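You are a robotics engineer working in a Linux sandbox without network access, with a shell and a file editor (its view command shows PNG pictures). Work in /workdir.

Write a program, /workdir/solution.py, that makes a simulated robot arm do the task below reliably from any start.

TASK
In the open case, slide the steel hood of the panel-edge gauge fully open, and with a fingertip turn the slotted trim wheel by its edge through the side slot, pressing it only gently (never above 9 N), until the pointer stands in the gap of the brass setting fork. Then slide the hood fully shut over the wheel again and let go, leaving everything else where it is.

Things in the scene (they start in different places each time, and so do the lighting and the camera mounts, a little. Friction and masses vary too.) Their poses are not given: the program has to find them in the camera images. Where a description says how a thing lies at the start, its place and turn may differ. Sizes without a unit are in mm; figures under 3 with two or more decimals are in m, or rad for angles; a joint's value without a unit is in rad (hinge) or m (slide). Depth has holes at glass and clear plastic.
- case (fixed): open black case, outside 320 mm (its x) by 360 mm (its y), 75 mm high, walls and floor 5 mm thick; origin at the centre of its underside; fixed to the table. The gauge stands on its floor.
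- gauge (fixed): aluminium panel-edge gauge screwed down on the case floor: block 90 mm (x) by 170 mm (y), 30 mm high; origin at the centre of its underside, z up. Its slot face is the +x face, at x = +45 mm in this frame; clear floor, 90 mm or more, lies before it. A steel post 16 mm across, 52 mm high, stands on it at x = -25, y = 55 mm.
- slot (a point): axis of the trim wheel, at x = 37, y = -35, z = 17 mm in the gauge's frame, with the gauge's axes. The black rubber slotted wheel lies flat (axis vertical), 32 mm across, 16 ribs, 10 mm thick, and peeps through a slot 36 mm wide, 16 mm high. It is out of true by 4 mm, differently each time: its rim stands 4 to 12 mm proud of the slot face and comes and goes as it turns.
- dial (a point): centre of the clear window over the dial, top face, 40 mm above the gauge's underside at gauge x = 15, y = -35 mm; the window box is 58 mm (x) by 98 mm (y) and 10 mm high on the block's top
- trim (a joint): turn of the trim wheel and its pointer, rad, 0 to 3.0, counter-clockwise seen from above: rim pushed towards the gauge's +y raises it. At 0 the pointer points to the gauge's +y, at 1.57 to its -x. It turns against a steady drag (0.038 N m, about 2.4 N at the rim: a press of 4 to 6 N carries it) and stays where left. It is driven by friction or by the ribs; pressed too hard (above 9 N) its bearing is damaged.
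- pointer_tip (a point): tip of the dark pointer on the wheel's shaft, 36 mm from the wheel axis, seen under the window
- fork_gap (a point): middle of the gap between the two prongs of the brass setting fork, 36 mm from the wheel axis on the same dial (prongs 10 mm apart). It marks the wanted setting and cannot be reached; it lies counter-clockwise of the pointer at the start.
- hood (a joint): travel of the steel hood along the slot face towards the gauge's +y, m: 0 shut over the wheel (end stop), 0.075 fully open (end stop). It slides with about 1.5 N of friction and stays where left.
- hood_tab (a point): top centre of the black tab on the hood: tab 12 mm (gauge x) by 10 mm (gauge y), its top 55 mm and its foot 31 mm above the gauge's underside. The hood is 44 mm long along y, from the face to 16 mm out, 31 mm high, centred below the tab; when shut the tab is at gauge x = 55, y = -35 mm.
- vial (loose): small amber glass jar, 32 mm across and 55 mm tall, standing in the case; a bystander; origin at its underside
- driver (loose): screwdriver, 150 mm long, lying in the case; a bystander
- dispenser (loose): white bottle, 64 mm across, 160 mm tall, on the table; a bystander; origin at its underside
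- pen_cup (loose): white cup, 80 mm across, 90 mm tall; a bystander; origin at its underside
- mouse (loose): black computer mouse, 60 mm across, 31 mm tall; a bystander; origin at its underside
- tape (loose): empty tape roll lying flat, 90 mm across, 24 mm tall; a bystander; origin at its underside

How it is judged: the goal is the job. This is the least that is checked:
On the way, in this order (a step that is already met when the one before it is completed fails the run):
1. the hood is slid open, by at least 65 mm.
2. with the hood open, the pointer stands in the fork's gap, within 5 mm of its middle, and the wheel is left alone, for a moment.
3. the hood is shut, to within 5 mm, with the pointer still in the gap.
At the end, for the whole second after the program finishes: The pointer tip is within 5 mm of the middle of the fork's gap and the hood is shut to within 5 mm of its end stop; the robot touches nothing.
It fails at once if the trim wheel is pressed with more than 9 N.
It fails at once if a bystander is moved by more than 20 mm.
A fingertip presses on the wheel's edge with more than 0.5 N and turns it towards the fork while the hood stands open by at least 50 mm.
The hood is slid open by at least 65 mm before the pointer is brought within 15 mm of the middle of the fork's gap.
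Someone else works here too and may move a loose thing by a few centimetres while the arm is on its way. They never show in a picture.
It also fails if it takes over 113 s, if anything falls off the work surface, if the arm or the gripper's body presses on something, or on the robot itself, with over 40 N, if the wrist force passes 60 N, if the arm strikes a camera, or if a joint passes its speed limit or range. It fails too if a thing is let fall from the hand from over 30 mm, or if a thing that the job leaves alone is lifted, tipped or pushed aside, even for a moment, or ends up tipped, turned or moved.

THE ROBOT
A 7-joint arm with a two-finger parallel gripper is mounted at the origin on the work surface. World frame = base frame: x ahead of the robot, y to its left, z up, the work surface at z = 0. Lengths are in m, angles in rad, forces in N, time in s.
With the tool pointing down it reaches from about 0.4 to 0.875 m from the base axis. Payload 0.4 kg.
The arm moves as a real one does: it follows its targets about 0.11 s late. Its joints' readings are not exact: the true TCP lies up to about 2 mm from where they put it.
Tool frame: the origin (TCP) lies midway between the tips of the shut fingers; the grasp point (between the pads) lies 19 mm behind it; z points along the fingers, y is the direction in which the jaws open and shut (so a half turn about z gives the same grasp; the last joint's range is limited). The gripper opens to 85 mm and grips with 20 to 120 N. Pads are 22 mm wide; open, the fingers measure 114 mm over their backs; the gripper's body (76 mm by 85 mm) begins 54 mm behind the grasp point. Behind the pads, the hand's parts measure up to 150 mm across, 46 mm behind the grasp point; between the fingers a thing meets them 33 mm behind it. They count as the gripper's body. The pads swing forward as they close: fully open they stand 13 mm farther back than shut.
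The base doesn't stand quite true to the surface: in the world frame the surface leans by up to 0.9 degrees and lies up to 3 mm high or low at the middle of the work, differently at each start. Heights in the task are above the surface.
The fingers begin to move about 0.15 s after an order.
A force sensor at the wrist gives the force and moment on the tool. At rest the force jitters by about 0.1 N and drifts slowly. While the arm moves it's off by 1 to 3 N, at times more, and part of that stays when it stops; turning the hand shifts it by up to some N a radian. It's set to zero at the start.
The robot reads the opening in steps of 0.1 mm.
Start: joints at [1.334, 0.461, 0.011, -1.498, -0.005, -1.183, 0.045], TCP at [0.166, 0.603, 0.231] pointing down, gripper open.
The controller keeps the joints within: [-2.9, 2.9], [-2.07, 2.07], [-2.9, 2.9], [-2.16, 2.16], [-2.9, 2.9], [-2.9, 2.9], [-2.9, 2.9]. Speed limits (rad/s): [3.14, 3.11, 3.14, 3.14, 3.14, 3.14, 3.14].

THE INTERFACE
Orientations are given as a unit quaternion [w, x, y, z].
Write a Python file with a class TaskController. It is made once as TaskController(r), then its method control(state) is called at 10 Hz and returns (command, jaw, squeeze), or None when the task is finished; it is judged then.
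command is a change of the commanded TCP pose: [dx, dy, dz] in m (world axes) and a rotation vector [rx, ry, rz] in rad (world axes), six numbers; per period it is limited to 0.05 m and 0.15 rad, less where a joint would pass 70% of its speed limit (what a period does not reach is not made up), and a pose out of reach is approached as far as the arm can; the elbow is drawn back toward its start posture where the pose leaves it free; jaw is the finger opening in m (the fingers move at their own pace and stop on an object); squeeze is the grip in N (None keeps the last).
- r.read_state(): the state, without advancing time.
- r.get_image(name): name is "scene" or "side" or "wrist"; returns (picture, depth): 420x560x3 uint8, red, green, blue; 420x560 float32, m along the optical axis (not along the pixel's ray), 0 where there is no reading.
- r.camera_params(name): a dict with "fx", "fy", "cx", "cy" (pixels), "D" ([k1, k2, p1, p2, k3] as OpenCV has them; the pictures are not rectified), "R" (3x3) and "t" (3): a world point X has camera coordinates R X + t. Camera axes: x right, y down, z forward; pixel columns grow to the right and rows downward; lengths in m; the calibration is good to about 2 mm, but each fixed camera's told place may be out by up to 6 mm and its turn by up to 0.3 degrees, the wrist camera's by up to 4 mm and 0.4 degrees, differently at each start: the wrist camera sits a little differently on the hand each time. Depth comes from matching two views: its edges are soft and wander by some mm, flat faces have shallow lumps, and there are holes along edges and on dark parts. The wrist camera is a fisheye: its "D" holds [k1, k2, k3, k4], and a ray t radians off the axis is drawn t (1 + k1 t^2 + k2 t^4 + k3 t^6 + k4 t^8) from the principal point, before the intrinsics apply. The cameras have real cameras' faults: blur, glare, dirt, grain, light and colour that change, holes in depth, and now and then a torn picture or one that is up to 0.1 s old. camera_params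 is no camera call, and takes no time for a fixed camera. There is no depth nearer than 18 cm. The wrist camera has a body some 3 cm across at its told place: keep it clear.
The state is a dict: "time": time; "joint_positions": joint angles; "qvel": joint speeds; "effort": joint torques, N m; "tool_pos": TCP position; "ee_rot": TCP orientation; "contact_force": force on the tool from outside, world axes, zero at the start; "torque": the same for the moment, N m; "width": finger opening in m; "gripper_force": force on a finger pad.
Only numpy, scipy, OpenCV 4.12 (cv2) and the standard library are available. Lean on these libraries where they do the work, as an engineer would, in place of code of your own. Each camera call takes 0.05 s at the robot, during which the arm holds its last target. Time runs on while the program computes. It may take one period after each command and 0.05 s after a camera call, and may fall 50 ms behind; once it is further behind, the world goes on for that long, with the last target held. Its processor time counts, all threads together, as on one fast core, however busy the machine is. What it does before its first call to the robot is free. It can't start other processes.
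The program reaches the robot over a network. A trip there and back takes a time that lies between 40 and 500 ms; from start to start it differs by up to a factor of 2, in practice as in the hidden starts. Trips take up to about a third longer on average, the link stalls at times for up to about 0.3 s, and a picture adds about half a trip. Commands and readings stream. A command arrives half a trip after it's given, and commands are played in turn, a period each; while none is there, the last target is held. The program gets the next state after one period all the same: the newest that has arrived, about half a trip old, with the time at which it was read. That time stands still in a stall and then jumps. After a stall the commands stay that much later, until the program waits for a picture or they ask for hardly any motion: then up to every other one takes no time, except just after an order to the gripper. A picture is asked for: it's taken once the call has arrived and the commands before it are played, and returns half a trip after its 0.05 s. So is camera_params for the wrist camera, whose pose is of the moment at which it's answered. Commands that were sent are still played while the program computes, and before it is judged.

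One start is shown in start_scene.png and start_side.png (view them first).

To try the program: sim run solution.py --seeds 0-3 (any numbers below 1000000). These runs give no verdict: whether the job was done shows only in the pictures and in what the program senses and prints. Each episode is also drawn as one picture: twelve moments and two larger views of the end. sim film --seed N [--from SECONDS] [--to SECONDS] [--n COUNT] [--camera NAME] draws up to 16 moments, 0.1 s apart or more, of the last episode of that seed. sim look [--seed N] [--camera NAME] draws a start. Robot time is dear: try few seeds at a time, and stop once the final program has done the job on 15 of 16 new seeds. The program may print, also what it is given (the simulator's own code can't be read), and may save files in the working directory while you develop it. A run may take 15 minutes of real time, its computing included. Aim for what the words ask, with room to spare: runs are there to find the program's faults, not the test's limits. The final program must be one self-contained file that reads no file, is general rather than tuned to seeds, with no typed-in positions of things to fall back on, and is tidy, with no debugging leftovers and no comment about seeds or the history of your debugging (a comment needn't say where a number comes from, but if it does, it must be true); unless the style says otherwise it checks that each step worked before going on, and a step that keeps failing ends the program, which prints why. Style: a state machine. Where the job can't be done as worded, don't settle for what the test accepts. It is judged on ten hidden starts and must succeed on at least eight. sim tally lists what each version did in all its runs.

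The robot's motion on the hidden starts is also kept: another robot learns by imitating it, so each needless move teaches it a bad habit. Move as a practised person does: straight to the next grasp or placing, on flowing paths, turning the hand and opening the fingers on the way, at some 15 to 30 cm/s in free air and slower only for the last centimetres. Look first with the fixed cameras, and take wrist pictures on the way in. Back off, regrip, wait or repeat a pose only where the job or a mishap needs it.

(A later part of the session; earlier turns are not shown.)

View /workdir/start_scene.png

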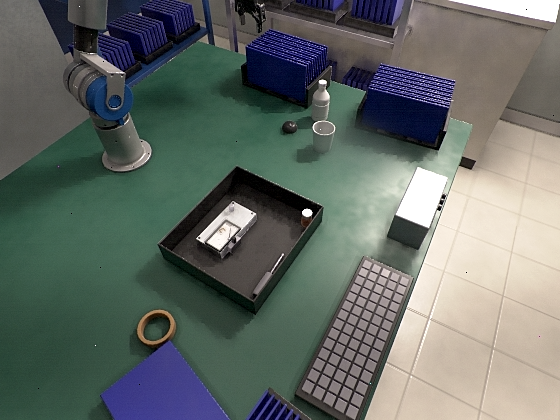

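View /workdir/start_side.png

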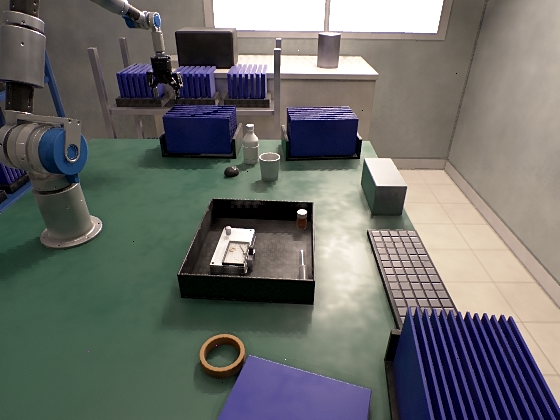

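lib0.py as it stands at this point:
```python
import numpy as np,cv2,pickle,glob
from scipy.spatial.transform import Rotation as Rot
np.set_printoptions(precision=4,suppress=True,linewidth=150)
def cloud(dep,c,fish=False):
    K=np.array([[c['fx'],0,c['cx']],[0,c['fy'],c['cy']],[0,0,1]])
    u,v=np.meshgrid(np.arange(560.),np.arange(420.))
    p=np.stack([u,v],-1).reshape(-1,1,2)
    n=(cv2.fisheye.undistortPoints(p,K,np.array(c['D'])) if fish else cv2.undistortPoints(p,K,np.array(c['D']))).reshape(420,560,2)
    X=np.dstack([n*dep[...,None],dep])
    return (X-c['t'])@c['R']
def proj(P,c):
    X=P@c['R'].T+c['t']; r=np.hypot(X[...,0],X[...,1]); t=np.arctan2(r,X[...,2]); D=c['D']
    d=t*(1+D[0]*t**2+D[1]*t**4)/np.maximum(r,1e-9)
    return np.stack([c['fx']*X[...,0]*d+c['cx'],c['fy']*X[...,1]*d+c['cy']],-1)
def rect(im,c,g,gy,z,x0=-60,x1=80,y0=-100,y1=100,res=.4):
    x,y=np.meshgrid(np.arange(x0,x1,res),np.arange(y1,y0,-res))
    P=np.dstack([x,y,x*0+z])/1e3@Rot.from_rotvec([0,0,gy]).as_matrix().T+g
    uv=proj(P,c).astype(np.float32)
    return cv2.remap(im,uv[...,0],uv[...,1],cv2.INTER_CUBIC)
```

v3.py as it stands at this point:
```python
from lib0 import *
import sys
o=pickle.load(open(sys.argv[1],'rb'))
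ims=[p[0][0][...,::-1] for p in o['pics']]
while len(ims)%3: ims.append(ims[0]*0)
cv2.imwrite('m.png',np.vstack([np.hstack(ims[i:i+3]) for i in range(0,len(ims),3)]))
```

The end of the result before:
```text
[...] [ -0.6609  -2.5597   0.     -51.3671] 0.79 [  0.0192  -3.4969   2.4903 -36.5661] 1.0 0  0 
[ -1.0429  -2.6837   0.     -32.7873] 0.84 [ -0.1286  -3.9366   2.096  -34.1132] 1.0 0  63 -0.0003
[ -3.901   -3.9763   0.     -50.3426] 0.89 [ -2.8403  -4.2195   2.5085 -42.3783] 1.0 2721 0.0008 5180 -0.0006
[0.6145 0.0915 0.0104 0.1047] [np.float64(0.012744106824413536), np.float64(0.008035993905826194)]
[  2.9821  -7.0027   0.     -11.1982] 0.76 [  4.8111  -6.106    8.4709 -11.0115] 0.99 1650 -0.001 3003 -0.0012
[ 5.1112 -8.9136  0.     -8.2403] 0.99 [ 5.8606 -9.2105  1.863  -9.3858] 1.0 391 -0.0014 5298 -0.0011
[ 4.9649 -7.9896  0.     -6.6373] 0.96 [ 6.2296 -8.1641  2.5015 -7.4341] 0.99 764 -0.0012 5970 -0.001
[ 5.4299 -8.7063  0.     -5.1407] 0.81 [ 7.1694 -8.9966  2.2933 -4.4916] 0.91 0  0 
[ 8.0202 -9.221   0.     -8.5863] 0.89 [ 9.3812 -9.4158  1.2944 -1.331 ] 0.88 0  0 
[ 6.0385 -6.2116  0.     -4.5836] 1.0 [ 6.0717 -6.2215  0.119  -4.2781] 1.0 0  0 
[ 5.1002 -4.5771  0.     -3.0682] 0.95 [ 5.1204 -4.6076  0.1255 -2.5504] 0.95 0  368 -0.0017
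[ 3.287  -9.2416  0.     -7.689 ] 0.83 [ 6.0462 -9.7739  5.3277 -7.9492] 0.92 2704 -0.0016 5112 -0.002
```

```bash
cd /workdir; cat fine.py >> base.py; cat >> base.py <<'E'
class B2(Base):
    def refine(s):
        s.pic(); (im,dep),c,_,_=s.pics[-1]
        p,q=fit_edges(im,c,np.r_[s.g,s.gy]); s.g=p[:3]; s.gy=p[3]
    def L(s,v): return Rz(-s.gy).apply(v)
    def probe(s,d,v,fmax,dist,tag):
        yield from s.hold(6); f0=s.st['contact_force'].copy(); s.tag=tag
        d=Rz(s.gy).apply(d)
        for i in range(int(dist/v*10)):
            if -(s.st['contact_force']-f0)@d>fmax: break
            yield s.p+d*v/1e4,s.R
        yield from s.hold(10)
        for i in range(12): yield s.p-d*0.0003,s.R
        s.tag=''
E
(cat base.py; cat <<'E'
class TaskController(B2):
    NAME='e2'
    def run(s):
        s.find(); s.jaw=0
        yield from s.move(s.W(55,-40,150),s.T(90)); yield from s.move(s.W(55,-62,80)); yield from s.hold(3); s.refine()
        yield from s.move(s.W(57,-62,40),s.T(90)); s.tag='open'
        yield from s.move(s.W(57,15,40),v=0.06)
        yield from s.probe([0,1,0],3,7,20,'stop')
        yield from s.move(s.W(75,-50,45)); yield from s.hold(3); s.pic()
        yield from s.move(s.W(76,-35,15),s.T(90,15)); yield from s.hold(3); s.pic()
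        yield from s.move(s.W(70,-35,15))
        yield from s.probe([-1,0,0],2.5,4.5,18,'shut_back'); s.pic()
        yield from s.move(s.W(75,-35,30)); s.jaw=0.04
        yield from s.move(s.W(92,-35,10),s.T(90,4))
        yield from s.probe([-1,0,0],2.5,5,22,'open_back'); s.pic()
        yield from s.move(s.W(95,-35,30)); s.jaw=0.0
        yield from s.move(s.W(74,-35,12),s.T(160,0));yield from s.hold(3); s.pic()
        yield from s.probe([-1,0,0],2.5,4.5,20,'side'); s.pic()
        yield from s.move(s.W(85,-35,90))
E
) > e2.py; sim run e2.py --seeds 1
cat > v6.py <<'E'
from lib0 import *
import sys
o=pickle.load(open(sys.argv[1],'rb')); R=Rot.from_rotvec([0,0,-o['gy']])
for l in o['log']:
    if l['tag'] and (len(sys.argv)<3 or l['tag'] in sys.argv[2:]): print(l['tag'],'%.2f'%l['time'],(R.apply(l['cp']-o['g'])*1e3).round(2),(R.apply(l['tool_pos']-o['g'])*1e3).round(2),R.apply(l['contact_force']).round(2),'%.1f %.1f'%(l['width']*1e3,l['gripper_force']))
E
python3 v6.py d/e2*; python3 v3.py d/e2*
```

View /workdir/m.png

```text
seed 1: ran (45.78 s, 0.5 s of it while the program computed)
  peaks (forces smoothed over 0.04 s; joint_speed as a share of its limit): {'wrist_N': 13.08, 'joint_speed': 0.29}
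  printed:
    /workdir/d/e2_511_140.pkl
seed 1 drawn, picture: /workdir/pics/film_12_1.png
1 run
open 7.80 [ 57.   -61.44  40.  ] [ 61.85 -56.89  76.4 ] [0.13 0.46 1.73] 0.0 0.0
open 7.90 [ 57.   -59.84  40.  ] [ 61.33 -58.58  65.29] [0.33 0.55 0.79] 0.0 0.0
open 8.00 [ 57.   -57.32  40.  ] [ 58.27 -60.4   50.02] [-0.07  0.76 -0.23] 0.0 0.0
open 8.10 [ 57.   -53.99  40.  ] [ 56.31 -61.97  41.2 ] [-0.01  0.47 -0.5 ] 0.0 0.0
open 8.20 [ 57.   -49.97  40.  ] [ 56.55 -61.64  39.98] [0.79 0.81 0.13] 0.0 0.0
open 8.30 [ 57.   -45.37  40.  ] [ 56.63 -60.26  39.8 ] [0.27 0.6  0.37] 0.0 0.0
open 8.40 [ 57.   -40.31  40.  ] [ 56.63 -59.03  39.67] [0.59 0.08 0.19] 0.0 0.0
open 8.50 [ 57.  -34.9  40. ] [ 56.5  -56.01  39.61] [ 0.55  0.13 -0.07] 0.0 0.0
open 8.60 [ 57.   -29.26  40.  ] [ 56.18 -51.07  39.51] [ 0.23  0.78 -0.27] 0.0 0.0
open 8.70 [ 57.  -23.5  40. ] [ 55.93 -46.36  39.5 ] [ 1.94 -1.61 -0.9 ] -0.0 0.8
open 8.80 [ 57.   -17.74  40.  ] [ 55.84 -41.09  39.71] [ 0.99 -1.68 -1.83] -0.0 0.9
open 8.90 [ 57.  -12.1  40. ] [ 55.87 -35.04  40.19] [-0.29 -1.69 -2.18] 0.0 0.9
open 9.00 [57.   -6.69 40.  ] [ 56.17 -28.92  40.76] [-0.59 -1.62 -1.77] 0.0 0.9
open 9.10 [57.   -1.63 40.  ] [ 56.73 -22.9   41.46] [-0.71 -1.71 -1.48] 0.0 0.9
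open 9.20 [57.    2.97 40.  ] [ 57.2 -17.   42. ] [-0.6  -1.28 -0.69] 0.0 0.9
open 9.30 [57.    6.99 40.  ] [ 57.37 -11.37  41.88] [-0.86 -1.08  0.89] 0.0 0.9
open 9.40 [57.   10.32 40.  ] [57.68 -5.98 41.66] [-0.91 -1.22  0.96] 0.0 0.9
open 9.50 [57.   12.84 40.  ] [57.78 -0.94 41.42] [-0.41 -1.33  1.26] 0.0 0.8
open 9.60 [57.   14.44 40.  ] [57.8   3.62 41.24] [-0.13 -0.99  1.84] 0.0 0.8
open 9.70 [57. 15. 40.] [57.78  7.59 41.14] [ 0.47 -1.32  1.85] 0.0 0.8
open 9.80 [57. 15. 40.] [57.73 10.86 41.05] [ 0.41 -1.47  2.07] 0.0 0.8
open 9.90 [57. 15. 40.] [57.68 13.31 40.98] [ 0.67 -1.25  1.43] -0.0 0.8
open 10.00 [57. 15. 40.] [57.64 14.82 40.94] [ 1.13 -1.09  1.2 ] -0.0 0.8
open 10.10 [57. 15. 40.] [57.6  15.35 40.9 ] [ 1.33 -1.23  1.18] -0.0 0.8
open 10.20 [57. 15. 40.] [57.56 15.69 40.86] [ 1.49 -1.27  1.35] -0.0 0.8
open 10.30 [57. 15. 40.] [57.53 16.07 40.83] [ 1.64 -1.35  1.27] -0.0 0.8
stop 10.40 [57.  15.3 40. ] [57.48 16.44 40.78] [ 1.48 -1.2   1.19] -0.0 0.8
stop 10.49 [57.  15.6 40. ] [57.48 16.79 40.76] [ 1.43 -1.23  1.48] -0.0 0.8
stop 10.60 [57.  15.9 40. ] [57.45 17.15 40.71] [ 1.49 -1.22  1.3 ] -0.0 0.8
stop 10.70 [57.  16.2 40. ] [57.43 17.42 40.68] [ 1.36 -1.08  1.35] -0.0 0.7
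stop 10.80 [57.  16.5 40. ] [57.39 17.4  40.61] [ 0.76 -0.48  0.79] -0.0 0.4
stop 10.90 [57.  16.8 40. ] [57.39 17.39 40.54] [ 0.51 -0.14  0.6 ] 0.0 0.2
stop 11.00 [57.  17.1 40. ] [57.44 17.37 40.5 ] [ 0.4  -0.01  0.07] 0.0 0.1
stop 11.10 [57.  17.4 40. ] [57.5  17.36 40.48] [0.54 0.23 0.14] 0.0 0.0
stop 11.20 [57.  17.7 40. ] [57.47 17.35 40.42] [0.65 0.32 0.12] 0.0 0.0
stop 11.30 [57. 18. 40.] [57.16 17.36 40.24] [0.62 0.17 0.05] 0.0 0.1
stop 11.40 [57.  18.3 40. ] [57.14 17.36 40.2 ] [ 0.76 -0.22  0.51] 0.0 0.2
stop 11.50 [57.  18.6 40. ] [57.13 17.38 40.19] [ 0.6  -0.7   1.09] 0.0 0.5
stop 11.59 [57.  18.9 40. ] [57.12 17.41 40.18] [ 0.42 -1.34  1.63] 0.0 0.8
stop 11.70 [57.  19.2 40. ] [57.12 17.67 40.16] [ 0.57 -1.35  1.44] 0.0 0.8
stop 11.80 [57.  19.5 40. ] [57.09 18.06 40.11] [ 0.86 -1.23  1.52] -0.0 0.8
stop 11.90 [57.  19.8 40. ] [57.07 18.39 40.08] [ 0.94 -1.2   1.5 ] -0.0 0.8
stop 12.00 [57.  20.1 40. ] [57.06 18.68 40.07] [ 1.17 -1.49  1.34] -0.0 0.8
stop 12.10 [57.  20.4 40. ] [57.05 18.93 40.03] [ 1.15 -1.24  1.46] -0.0 0.8
stop 12.20 [57.  20.7 40. ] [57.04 19.17 40.02] [ 1.06 -1.2   1.56] -0.0 0.8
stop 12.29 [57. 21. 40.] [57.02 19.36 40.  ] [ 1.08 -1.27  1.73] -0.0 0.8
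stop 12.40 [57.  21.3 40. ] [57.01 19.57 39.98] [ 1.01 -1.41  1.73] -0.0 0.8
stop 12.50 [57.  21.6 40. ] [57.   19.75 39.96] [ 1.2  -1.22  1.61] -0.0 0.8
stop 12.60 [57.  21.9 40. ] [56.94 20.02 40.1 ] [ 1.26 -1.17 -1.1 ] -0.0 0.8
stop 12.70 [57.  22.2 40. ] [56.89 20.2  40.19] [ 1.03 -1.16 -1.06] -0.0 0.7
stop 12.80 [57.  22.5 40. ] [56.86 20.35 40.3 ] [ 0.93 -1.17 -1.27] -0.0 0.7
stop 12.90 [57.  22.8 40. ] [56.83 20.73 40.36] [ 1.43 -1.13 -1.25] -0.0 0.8
stop 13.00 [57.  23.1 40. ] [56.76 21.45 40.43] [ 1.56 -1.42 -0.93] -0.0 0.8
stop 13.10 [57.  23.4 40. ] [56.68 22.05 40.48] [ 1.72 -1.13 -0.81] -0.0 0.8
stop 13.20 [57.  23.7 40. ] [56.64 22.51 40.5 ] [ 1.82 -1.27 -0.39] -0.0 0.8
stop 13.30 [57. 24. 40.] [56.59 22.86 40.5 ] [ 2.05 -1.04 -0.01] -0.0 0.8
stop 13.40 [57.  24.3 40. ] [56.55 23.18 40.49] [ 2.02 -1.26  0.24] -0.0 0.8
stop 13.50 [57.  24.6 40. ] [56.51 23.52 40.51] [ 1.86 -1.17 -0.68] -0.0 0.8
stop 13.60 [57.  24.9 40. ] [56.47 23.92 40.56] [ 1.53 -1.28 -1.18] -0.0 0.8
stop 13.70 [57.  25.2 40. ] [56.44 24.27 40.61] [ 1.06 -1.22 -1.58] -0.0 0.8
stop 13.80 [57.  25.5 40. ] [56.44 24.62 40.67] [ 0.69 -1.24 -1.58] -0.0 0.8
stop 13.89 [57.  25.8 40. ] [56.48 24.9  40.73] [ 0.24 -1.24 -1.62] 0.0 0.8
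stop 14.00 [57.  26.1 40. ] [56.53 25.23 40.8 ] [-0.29 -1.19 -1.3 ] 0.0 0.8
stop 14.10 [57.  26.4 40. ] [56.65 25.56 40.89] [-0.76 -1.07 -0.95] 0.0 0.8
stop 14.20 [57.  26.7 40. ] [56.72 25.67 40.93] [-0.88 -1.7  -1.36] 0.0 1.0
stop 14.30 [57. 27. 40.] [56.7  25.7  40.94] [-0.9  -2.2  -1.56] 0.0 1.3
stop 14.39 [57.  27.3 40. ] [56.72 25.71 40.96] [-1.35 -2.94 -2.44] 0.0 1.6
stop 14.49 [57.  27.6 40. ] [56.72 25.74 40.96] [-1.33 -3.64 -2.58] 0.0 2.0
stop 14.60 [57.  27.9 40. ] [56.71 25.78 40.99] [-1.41 -4.67 -4.06] 0.0 2.5
stop 14.70 [57.  28.2 40. ] [56.73 25.78 41.01] [-1.3  -5.17 -4.3 ] 0.0 2.8
stop 14.80 [57.  28.5 40. ] [56.7 25.8 41. ] [-1.14 -5.56 -4.72] 0.0 3.0
stop 14.90 [57.  28.8 40. ] [56.7  25.83 41.02] [-1.09 -6.03 -4.92] 0.0 3.2
stop 15.00 [57.  29.1 40. ] [56.67 25.82 41.02] [-0.75 -6.56 -5.25] 0.0 3.4
stop 15.10 [57.  29.4 40. ] [56.67 25.85 41.04] [-0.74 -7.16 -5.43] 0.0 3.7
stop 15.20 [57.  29.7 40. ] [56.67 25.85 41.05] [-0.45 -7.55 -5.86] 0.0 3.9
stop 15.30 [57. 30. 40.] [56.65 25.87 41.05] [-0.34 -7.9  -6.22] 0.0 4.1
stop 15.40 [57. 30. 40.] [56.65 25.89 41.08] [-0.12 -8.53 -7.42] 0.0 4.4
stop 15.50 [57. 30. 40.] [56.65 25.89 41.09] [-0.13 -9.15 -7.74] 0.0 4.7
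stop 15.60 [57. 30. 40.] [56.63 25.9  41.09] [ 0.14 -9.64 -8.1 ] 0.0 4.9
stop 15.70 [57. 30. 40.] [56.64 25.92 41.11] [  0.14 -10.05  -8.33] 0.0 5.1
stop 15.80 [57. 30. 40.] [56.61 25.91 41.1 ] [ 0.34 -9.76 -8.47] 0.0 5.0
stop 15.90 [57. 30. 40.] [56.63 25.91 41.11] [ 0.29 -9.67 -8.38] 0.0 5.0
stop 16.00 [57. 30. 40.] [56.63 25.91 41.1 ] [ 0.18 -9.62 -8.48] 0.0 4.9
stop 16.09 [57. 30. 40.] [56.62 25.92 41.1 ] [ 0.11 -9.53 -8.5 ] 0.0 4.9
stop 16.20 [57. 30. 40.] [56.63 25.91 41.1 ] [ 0.02 -9.39 -8.48] 0.0 4.8
stop 16.30 [57. 30. 40.] [56.63 25.9  41.11] [ 0.06 -9.28 -8.48] 0.0 4.8
stop 16.40 [57.  29.7 40. ] [56.62 25.91 41.11] [ 0.09 -9.29 -8.47] 0.0 4.7
stop 16.49 [57.  29.4 40. ] [56.63 25.9  41.1 ] [-0.1  -9.12 -8.22] 0.0 4.7
stop 16.60 [57.  29.1 40. ] [56.62 25.91 41.11] [-0.06 -9.08 -8.41] 0.0 4.7
stop 16.70 [57.  28.8 40. ] [56.63 25.89 41.11] [-0.19 -9.   -8.38] 0.0 4.6
stop 16.80 [57.  28.5 40. ] [56.63 25.89 41.11] [-0.13 -8.99 -8.42] 0.0 4.6
stop 16.89 [57.  28.2 40. ] [56.63 25.89 41.1 ] [-0.05 -8.91 -8.39] 0.0 4.6
stop 16.99 [57.  27.9 40. ] [56.64 25.9  41.11] [-0.11 -8.94 -8.44] 0.0 4.6
stop 17.10 [57.  27.6 40. ] [56.63 25.9  41.11] [-0.14 -8.85 -8.39] 0.0 4.6
stop 17.20 [57.  27.3 40. ] [56.64 25.9  41.11] [-0.08 -8.91 -8.5 ] 0.0 4.6
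stop 17.30 [57. 27. 40.] [56.65 25.9  41.12] [-0.16 -8.77 -8.5 ] 0.0 4.5
stop 17.40 [57.  26.7 40. ] [56.65 25.88 41.11] [-0.02 -8.86 -8.49] 0.0 4.5
stop 17.50 [57.  26.4 40. ] [56.65 25.9  41.11] [ 0.08 -8.77 -8.63] 0.0 4.5
shut_back 21.15 [ 69.75 -35.    15.  ] [ 70.24 -35.38  15.08] [ 0.85  0.28 -0.64] 0.0 0.0
shut_back 21.25 [ 69.5 -35.   15. ] [ 70.23 -34.79  15.48] [ 0.87  0.31 -0.59] 0.0 0.0
shut_back 21.34 [ 69.25 -35.    15.  ] [ 70.18 -34.39  15.64] [ 0.8   0.48 -0.48] 0.0 0.0
shut_back 21.44 [ 69. -35.  15.] [ 70.09 -34.09  15.7 ] [ 0.78  0.36 -0.41] 0.0 0.0
shut_back 21.55 [ 68.75 -35.    15.  ] [ 69.85 -34.06  15.71] [ 0.78  0.56 -0.31] 0.0 0.0
shut_back 21.65 [ 68.5 -35.   15. ] [ 69.6  -34.    15.75] [ 0.86  0.51 -0.32] 0.0 0.0
shut_back 21.74 [ 68.25 -35.    15.  ] [ 69.36 -33.92  15.77] [ 0.7   0.35 -0.35] 0.0 0.0
shut_back 21.85 [ 68. -35.  15.] [ 69.11 -33.92  15.78] [ 0.89  0.41 -0.23] 0.0 0.0
shut_back 21.94 [ 67.75 -35.    15.  ] [ 68.92 -34.25  15.77] [ 0.81  0.36 -0.38] 0.0 0.0
shut_back 22.05 [ 67.5 -35.   15. ] [ 68.69 -34.53  15.78] [ 0.91  0.28 -0.42] 0.0 0.0
shut_back 22.15 [ 67.25 -35.    15.  ] [ 68.44 -34.6   15.78] [ 0.83  0.45 -0.37] 0.0 0.0
shut_back 22.25 [ 67. -35.  15.] [ 68.2  -34.62  15.78] [ 0.97  0.44 -0.37] 0.0 0.0
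shut_back 22.35 [ 66.75 -35.    15.  ] [ 67.96 -34.63  15.79] [ 0.83  0.33 -0.24] 0.0 0.0
shut_back 22.44 [ 66.5 -35.   15. ] [ 67.71 -34.63  15.77] [ 0.98  0.39 -0.3 ] 0.0 0.0
shut_back 22.55 [ 66.25 -35.    15.  ] [ 67.45 -34.64  15.77] [ 0.86  0.42 -0.33] 0.0 0.0
shut_back 22.65 [ 66. -35.  15.] [ 67.2  -34.62  15.78] [ 0.74  0.38 -0.26] 0.0 0.0
shut_back 22.75 [ 65.75 -35.    15.  ] [ 66.96 -34.63  15.78] [ 0.92  0.43 -0.32] 0.0 0.0
shut_back 22.85 [ 65.5 -35.   15. ] [ 66.7  -34.63  15.77] [ 0.98  0.42 -0.35] 0.0 0.0
shut_back 22.95 [ 65.25 -35.    15.  ] [ 66.45 -34.63  15.77] [ 1.01  0.58 -0.11] 0.0 0.0
shut_back 23.05 [ 65. -35.  15.] [ 66.21 -34.63  15.79] [ 0.86  0.6  -0.37] 0.0 0.0
shut_back 23.15 [ 64.75 -35.    15.  ] [ 65.96 -34.63  15.78] [ 0.76  0.5  -0.19] 0.0 0.0
shut_back 23.25 [ 64.5 -35.   15. ] [ 65.7  -34.63  15.78] [ 0.86  0.45 -0.24] 0.0 0.0
shut_back 23.35 [ 64.25 -35.    15.  ] [ 65.45 -34.62  15.78] [ 0.77  0.45 -0.18] 0.0 0.0
shut_back 23.45 [ 64. -35.  15.] [ 65.2  -34.63  15.77] [ 0.88  0.58 -0.23] 0.0 0.0
shut_back 23.55 [ 63.75 -35.    15.  ] [ 64.95 -34.63  15.77] [ 0.95  0.54 -0.16] 0.0 0.0
shut_back 23.65 [ 63.5 -35.   15. ] [ 64.73 -34.63  15.77] [ 0.86  0.49 -0.31] 0.0 0.1
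shut_back 23.74 [ 63.25 -35.    15.  ] [ 64.6  -34.62  15.8 ] [ 1.21  0.44 -0.39] -0.0 0.2
shut_back 23.85 [ 63. -35.  15.] [ 64.46 -34.63  15.83] [ 1.63  0.39 -0.32] -0.0 0.3
shut_back 23.94 [ 62.75 -35.    15.  ] [ 64.33 -34.64  15.85] [ 2.14  0.49 -0.5 ] -0.0 0.5
shut_back 24.05 [ 62.5 -35.   15. ] [ 64.2  -34.62  15.88] [ 2.44  0.5  -0.61] -0.0 0.8
shut_back 24.15 [ 62.25 -35.    15.  ] [ 64.06 -34.63  15.9 ] [ 3.01  0.46 -0.71] -0.0 1.0
shut_back 24.24 [ 62. -35.  15.] [ 63.97 -34.63  15.92] [ 3.57  0.41 -0.79] -0.0 1.3
shut_back 24.35 [ 61.75 -35.    15.  ] [ 63.84 -34.63  15.95] [ 4.36  0.36 -0.8 ] -0.0 1.7
shut_back 24.45 [ 61.5 -35.   15. ] [ 63.72 -34.62  15.98] [ 5.17  0.53 -1.05] -0.0 2.1
shut_back 24.55 [ 61.5 -35.   15. ] [ 63.59 -34.63  15.99] [ 6.17  0.6  -1.39] -0.0 2.6
shut_back 24.64 [ 61.5 -35.   15. ] [ 63.53 -34.62  16.02] [ 6.61  0.59 -1.61] -0.0 2.8
shut_back 24.75 [ 61.5 -35.   15. ] [ 63.48 -34.62  16.05] [ 7.06  0.69 -1.75] -0.0 3.0
shut_back 24.85 [ 61.5 -35.   15. ] [ 63.46 -34.62  16.09] [ 7.34  0.49 -1.81] -0.0 3.1
shut_back 24.95 [ 61.5 -35.   15. ] [ 63.43 -34.6   16.08] [ 7.26  0.48 -1.86] -0.0 3.1
shut_back 25.05 [ 61.5 -35.   15. ] [ 63.43 -34.59  16.08] [ 7.27  0.36 -1.85] -0.0 3.2
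shut_back 25.15 [ 61.5 -35.   15. ] [ 63.44 -34.6   16.07] [ 7.28  0.43 -1.75] -0.0 3.1
shut_back 25.25 [ 61.5 -35.   15. ] [ 63.43 -34.61  16.07] [ 7.36  0.41 -1.75] -0.0 3.2
shut_back 25.35 [ 61.5 -35.   15. ] [ 63.43 -34.6   16.06] [ 7.28  0.27 -1.79] -0.0 3.2
shut_back 25.45 [ 61.5 -35.   15. ] [ 63.44 -34.59  16.07] [ 7.35  0.3  -1.69] -0.0 3.2
shut_back 25.55 [ 61.8 -35.   15. ] [ 63.44 -34.58  16.07] [ 7.33  0.29 -1.84] -0.0 3.2
shut_back 25.65 [ 62.1 -35.   15. ] [ 63.43 -34.58  16.06] [ 7.38  0.31 -1.69] -0.0 3.2
shut_back 25.75 [ 62.4 -35.   15. ] [ 63.42 -34.58  16.05] [ 7.35  0.3  -1.68] -0.0 3.2
shut_back 25.85 [ 62.7 -35.   15. ] [ 63.44 -34.56  16.06] [ 7.45  0.28 -1.67] -0.0 3.2
shut_back 25.95 [ 63. -35.  15.] [ 63.45 -34.56  16.06] [ 7.27  0.37 -1.53] -0.0 3.1
shut_back 26.05 [ 63.3 -35.   15. ] [ 63.46 -34.6   16.04] [ 7.23  0.49 -1.49] -0.0 3.1
shut_back 26.15 [ 63.6 -35.   15. ] [ 63.48 -34.61  16.04] [ 7.06  0.53 -1.54] -0.0 3.0
shut_back 26.24 [ 63.9 -35.   15. ] [ 63.49 -34.6   16.03] [ 7.07  0.49 -1.47] -0.0 3.0
shut_back 26.35 [ 64.2 -35.   15. ] [ 63.49 -34.63  16.02] [ 6.92  0.58 -1.35] -0.0 2.9
shut_back 26.45 [ 64.5 -35.   15. ] [ 63.47 -34.64  16.02] [ 7.    0.67 -1.46] -0.0 3.0
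shut_back 26.55 [ 64.8 -35.   15. ] [ 63.49 -34.63  16.09] [ 6.74  0.56 -2.2 ] -0.0 2.9
shut_back 26.65 [ 65.1 -35.   15. ] [ 63.53 -34.63  16.22] [ 6.33  0.59 -2.85] -0.0 2.7
open_back 28.48 [ 91.75 -35.    10.  ] [ 92.8  -34.86   9.97] [0.64 0.26 0.12] 39.9 0.0
open_back 28.58 [ 91.5 -35.   10. ] [ 92.61 -34.72  10.43] [ 0.64  0.22 -0.03] 39.9 0.0
open_back 28.68 [ 91.25 -35.    10.  ] [ 92.47 -34.67  10.66] [ 0.58  0.46 -0.09] 39.9 0.0
open_back 28.78 [ 91. -35.  10.] [ 92.34 -34.68  10.75] [ 0.75  0.37 -0.02] 39.9 0.0
open_back 28.88 [ 90.75 -35.    10.  ] [ 92.06 -34.77  10.78] [ 0.63  0.26 -0.01] 39.9 0.0
open_back 28.98 [ 90.5 -35.   10. ] [ 91.79 -34.84  10.81] [ 0.68  0.42 -0.07] 39.9 0.0
open_back 29.08 [ 90.25 -35.    10.  ] [ 91.55 -34.91  10.83] [ 0.75  0.36 -0.05] 39.9 0.0
open_back 29.18 [ 90. -35.  10.] [ 91.26 -34.85  10.81] [0.63 0.6  0.04] 39.9 0.0
open_back 29.28 [ 89.75 -35.    10.  ] [ 90.98 -34.76  10.81] [ 0.7   0.48 -0.11] 39.9 0.0
open_back 29.38 [ 89.5 -35.   10. ] [ 90.71 -34.72  10.8 ] [ 0.65  0.47 -0.03] 39.9 0.0
open_back 29.48 [ 89.25 -35.    10.  ] [ 90.47 -34.68  10.78] [ 0.59  0.48 -0.03] 39.9 0.0
open_back 29.57 [ 89. -35.  10.] [ 90.21 -34.67  10.77] [0.82 0.43 0.09] 39.9 0.0
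open_back 29.68 [ 88.75 -35.    10.  ] [ 89.96 -34.67  10.78] [ 0.79  0.4  -0.04] 39.9 0.0
open_back 29.78 [ 88.5 -35.   10. ] [ 89.69 -34.64  10.78] [0.64 0.42 0.04] 39.9 0.0
open_back 29.88 [ 88.25 -35.    10.  ] [ 89.44 -34.65  10.78] [0.73 0.46 0.01] 39.9 0.0
open_back 29.98 [ 88. -35.  10.] [ 89.25 -34.63  10.8 ] [ 0.91  0.37 -0.08] 39.9 0.1
open_back 30.07 [ 87.75 -35.    10.  ] [ 89.09 -34.64  10.82] [1.1  0.33 0.05] 39.9 0.1
open_back 30.18 [ 87.5 -35.   10. ] [ 88.93 -34.63  10.84] [ 1.19  0.47 -0.1 ] 39.9 0.2
open_back 30.28 [ 87.25 -35.    10.  ] [ 88.73 -34.63  10.86] [ 1.51  0.38 -0.06] 39.9 0.3
open_back 30.38 [ 87. -35.  10.] [ 88.54 -34.62  10.9 ] [1.84 0.48 0.02] 39.9 0.4
open_back 30.48 [ 86.75 -35.    10.  ] [ 88.22 -34.64  10.93] [1.78 0.56 0.85] 39.9 0.6
open_back 30.58 [ 86.5 -35.   10. ] [ 88.08 -34.63  11.04] [2.09 0.56 1.13] 39.9 0.6
open_back 30.68 [ 86.25 -35.    10.  ] [ 87.95 -34.63  11.1 ] [2.45 0.65 1.25] 39.9 0.7
open_back 30.78 [ 86. -35.  10.] [ 87.75 -34.63  11.09] [2.6  0.56 1.17] 39.9 0.6
open_back 30.88 [ 85.75 -35.    10.  ] [ 87.55 -34.63  11.08] [3.2  0.51 1.63] 39.9 0.9
open_back 30.98 [ 85.5 -35.   10. ] [ 87.39 -34.63  11.1 ] [3.75 0.36 1.46] 39.9 1.0
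open_back 31.07 [ 85.25 -35.    10.  ] [ 87.23 -34.61  11.12] [4.08 0.44 1.8 ] 39.9 1.4
open_back 31.18 [ 85. -35.  10.] [ 87.06 -34.62  11.16] [4.78 0.47 1.74] 39.9 1.6
open_back 31.28 [ 84.75 -35.    10.  ] [ 86.94 -34.64  11.19] [5.49 0.32 1.72] 39.9 1.8
open_back 31.38 [ 84.75 -35.    10.  ] [ 86.72 -34.63  11.23] [5.95 0.23 2.16] 39.9 2.3
open_back 31.48 [ 84.75 -35.    10.  ] [ 86.64 -34.63  11.28] [6.34 0.45 2.1 ] 39.9 2.3
open_back 31.58 [ 84.75 -35.    10.  ] [ 85.9  -34.67  11.3 ] [3.04 0.39 7.32] 39.9 3.9
open_back 31.68 [ 84.75 -35.    10.  ] [ 85.58 -34.68  11.52] [3.48 0.45 5.79] 39.9 3.0
open_back 31.77 [ 84.75 -35.    10.  ] [ 85.52 -34.67  11.56] [3.67 0.46 5.75] 39.9 2.9
open_back 31.88 [ 84.75 -35.    10.  ] [ 85.52 -34.67  11.56] [3.6  0.39 5.68] 39.9 2.9
open_back 31.98 [ 84.75 -35.    10.  ] [ 85.53 -34.68  11.57] [3.77 0.46 5.68] 39.9 2.9
open_back 32.08 [ 84.75 -35.    10.  ] [ 85.51 -34.66  11.57] [3.75 0.43 5.63] 39.9 2.9
open_back 32.17 [ 84.75 -35.    10.  ] [ 85.51 -34.67  11.58] [3.73 0.48 5.61] 39.9 2.9
open_back 32.28 [ 84.75 -35.    10.  ] [ 85.5  -34.67  11.57] [3.8  0.46 5.57] 39.9 2.9
open_back 32.38 [ 85.05 -35.    10.  ] [ 85.5  -34.67  11.57] [3.82 0.44 5.6 ] 39.9 2.9
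open_back 32.48 [ 85.35 -35.    10.  ] [ 85.5  -34.67  11.58] [3.84 0.45 5.54] 39.9 2.9
open_back 32.58 [ 85.65 -35.    10.  ] [ 85.5  -34.66  11.58] [3.8  0.48 5.63] 39.9 2.8
open_back 32.68 [ 85.95 -35.    10.  ] [ 85.49 -34.67  11.59] [3.85 0.44 5.49] 39.9 2.8
open_back 32.78 [ 86.25 -35.    10.  ] [ 85.5  -34.66  11.59] [3.79 0.44 5.53] 39.9 2.8
open_back 32.88 [ 86.55 -35.    10.  ] [ 85.48 -34.67  11.58] [3.84 0.45 5.57] 39.9 2.8
open_back 32.98 [ 86.85 -35.    10.  ] [ 85.49 -34.68  11.58] [3.91 0.4  5.6 ] 39.9 2.8
open_back 33.08 [ 87.15 -35.    10.  ] [ 85.46 -34.67  11.59] [4.11 0.47 5.5 ] 39.9 2.8
open_back 33.17 [ 87.45 -35.    10.  ] [ 85.41 -34.68  11.59] [4.39 0.5  5.45] 39.9 2.8
open_back 33.28 [ 87.75 -35.    10.  ] [ 85.41 -34.69  11.65] [4.45 0.46 4.77] 39.9 2.5
open_back 33.38 [ 88.05 -35.    10.  ] [ 85.38 -34.67  11.85] [3.07 0.31 1.93] 39.9 1.1
open_back 33.48 [ 88.35 -35.    10.  ] [ 84.98 -34.72  12.04] [0.64 0.36 0.12] 39.9 0.1
side 38.05 [ 73.75 -35.    12.  ] [ 74.6  -34.61  13.82] [0.58 2.46 0.24] 0.0 0.0
side 38.15 [ 73.5 -35.   12. ] [ 74.32 -34.58  13.23] [0.63 2.48 0.26] 0.0 0.0
side 38.25 [ 73.25 -35.    12.  ] [ 74.22 -34.6   12.94] [0.76 2.27 0.25] 0.0 0.0
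side 38.35 [ 73. -35.  12.] [ 74.17 -34.61  12.82] [0.8  2.23 0.31] 0.0 0.0
side 38.45 [ 72.75 -35.    12.  ] [ 73.95 -34.62  12.78] [0.69 2.36 0.3 ] 0.0 0.0
side 38.55 [ 72.5 -35.   12. ] [ 73.69 -34.62  12.79] [0.76 2.36 0.17] 0.0 0.0
side 38.65 [ 72.25 -35.    12.  ] [ 73.43 -34.63  12.78] [0.78 2.39 0.24] 0.0 0.0
side 38.74 [ 72. -35.  12.] [ 73.2  -34.62  12.78] [0.63 2.24 0.3 ] 0.0 0.0
side 38.85 [ 71.75 -35.    12.  ] [ 72.93 -34.63  12.79] [0.84 2.2  0.25] 0.0 0.0
side 38.95 [ 71.5 -35.   12. ] [ 72.68 -34.62  12.78] [0.64 2.37 0.29] 0.0 0.0
side 39.05 [ 71.25 -35.    12.  ] [ 72.42 -34.64  12.78] [0.66 2.34 0.1 ] 0.0 0.0
side 39.15 [ 71. -35.  12.] [ 72.17 -34.64  12.77] [0.67 2.36 0.36] 0.0 0.0
side 39.25 [ 70.75 -35.    12.  ] [ 71.93 -34.62  12.78] [0.72 2.43 0.36] 0.0 0.0
side 39.35 [ 70.5 -35.   12. ] [ 71.67 -34.64  12.77] [0.65 2.44 0.29] 0.0 0.0
side 39.45 [ 70.25 -35.    12.  ] [ 71.42 -34.62  12.78] [0.55 2.48 0.22] 0.0 0.0
side 39.55 [ 70. -35.  12.] [ 71.18 -34.63  12.77] [0.67 2.41 0.45] 0.0 0.0
side 39.65 [ 69.75 -35.    12.  ] [ 70.93 -34.63  12.77] [0.81 2.35 0.3 ] 0.0 0.0
side 39.75 [ 69.5 -35.   12. ] [ 70.68 -34.63  12.78] [0.64 2.38 0.33] 0.0 0.0
side 39.84 [ 69.25 -35.    12.  ] [ 70.45 -34.63  12.78] [0.62 2.45 0.23] 0.0 0.0
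side 39.85 [ 69. -35.  12.] [ 70.43 -34.64  12.78] [0.6  2.38 0.19] 0.0 0.0
side 40.05 [ 68.75 -35.    12.  ] [ 69.92 -34.62  12.77] [0.6  2.23 0.25] 0.0 0.0
side 40.15 [ 68.5 -35.   12. ] [ 69.72 -34.63  12.77] [0.68 2.39 0.27] 0.0 0.0
side 40.25 [ 68.25 -35.    12.  ] [ 69.55 -34.62  12.79] [1.06 2.43 0.37] 0.0 0.2
side 40.35 [ 68. -35.  12.] [ 69.42 -34.61  12.82] [1.33 2.29 0.2 ] -0.0 0.4
side 40.44 [ 67.75 -35.    12.  ] [ 69.37 -34.6   12.89] [ 1.54  2.41 -0.18] -0.0 0.5
side 40.54 [ 67.5 -35.   12. ] [ 69.3  -34.59  12.93] [ 2.14  2.44 -0.56] -0.0 0.8
side 40.65 [ 67.25 -35.    12.  ] [ 69.21 -34.58  12.98] [ 2.85  2.3  -0.83] -0.0 1.2
side 40.74 [ 67. -35.  12.] [ 69.12 -34.57  13.01] [ 3.7   2.28 -1.17] -0.0 1.5
side 40.85 [ 66.75 -35.    12.  ] [ 69.04 -34.56  13.07] [ 4.5   2.28 -1.74] -0.0 1.9
side 40.94 [ 66.75 -35.    12.  ] [ 68.95 -34.55  13.11] [ 5.36  2.2  -2.05] -0.0 2.3
side 41.05 [ 66.75 -35.    12.  ] [ 68.88 -34.54  13.17] [ 6.14  2.26 -2.64] -0.0 2.7
side 41.15 [ 66.75 -35.    12.  ] [ 68.85 -34.54  13.21] [ 6.54  2.13 -3.02] -0.0 2.9
side 41.25 [ 66.75 -35.    12.  ] [ 68.82 -34.54  13.25] [ 7.    2.18 -3.2 ] -0.0 3.1
side 41.35 [ 66.75 -35.    12.  ] [ 68.77 -34.53  13.21] [ 7.43  2.29 -2.96] -0.0 3.3
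side 41.45 [ 66.75 -35.    12.  ] [ 68.79 -34.54  13.22] [ 7.16  2.13 -2.94] -0.0 3.2
side 41.55 [ 66.75 -35.    12.  ] [ 68.79 -34.55  13.21] [ 7.04  2.2  -2.85] -0.0 3.2
side 41.64 [ 66.75 -35.    12.  ] [ 68.8  -34.54  13.2 ] [ 7.02  2.22 -2.96] -0.0 3.1
side 41.75 [ 66.75 -35.    12.  ] [ 68.81 -34.53  13.19] [ 6.95  2.16 -2.76] -0.0 3.1
side 41.85 [ 66.75 -35.    12.  ] [ 68.82 -34.53  13.2 ] [ 6.92  2.24 -2.83] -0.0 3.1
side 41.95 [ 67.05 -35.    12.  ] [ 68.81 -34.54  13.19] [ 6.85  2.19 -2.81] -0.0 3.1
side 42.05 [ 67.35 -35.    12.  ] [ 68.83 -34.52  13.2 ] [ 6.86  2.2  -2.76] -0.0 3.0
side 42.15 [ 67.65 -35.    12.  ] [ 68.82 -34.55  13.18] [ 6.79  2.2  -2.64] -0.0 3.0
side 42.24 [ 67.95 -35.    12.  ] [ 68.84 -34.53  13.17] [ 6.46  2.15 -2.66] -0.0 2.9
side 42.35 [ 68.25 -35.    12.  ] [ 68.94 -34.54  13.11] [ 5.53  2.11 -1.76] -0.0 2.4
side 42.44 [ 68.55 -35.    12.  ] [ 68.94 -34.55  13.05] [ 5.51  2.17 -1.6 ] -0.0 2.4
side 42.55 [ 68.85 -35.    12.  ] [ 68.94 -34.56  13.02] [ 5.64  2.26 -1.5 ] -0.0 2.4
side 42.65 [ 69.15 -35.    12.  ] [ 68.93 -34.55  12.99] [ 5.52  2.17 -1.36] -0.0 2.4
side 42.75 [ 69.45 -35.    12.  ] [ 68.94 -34.55  12.95] [ 5.41  2.23 -1.05] -0.0 2.4
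side 42.85 [ 69.75 -35.    12.  ] [ 68.97 -34.57  12.9 ] [ 5.05  2.12 -0.72] -0.0 2.2
side 42.95 [ 70.05 -35.    12.  ] [ 68.99 -34.58  12.84] [ 4.66  2.34 -0.4 ] -0.0 2.0
side 43.05 [ 70.35 -35.    12.  ] [ 69.05 -34.59  12.78] [4.09 2.23 0.08] -0.0 1.8
```

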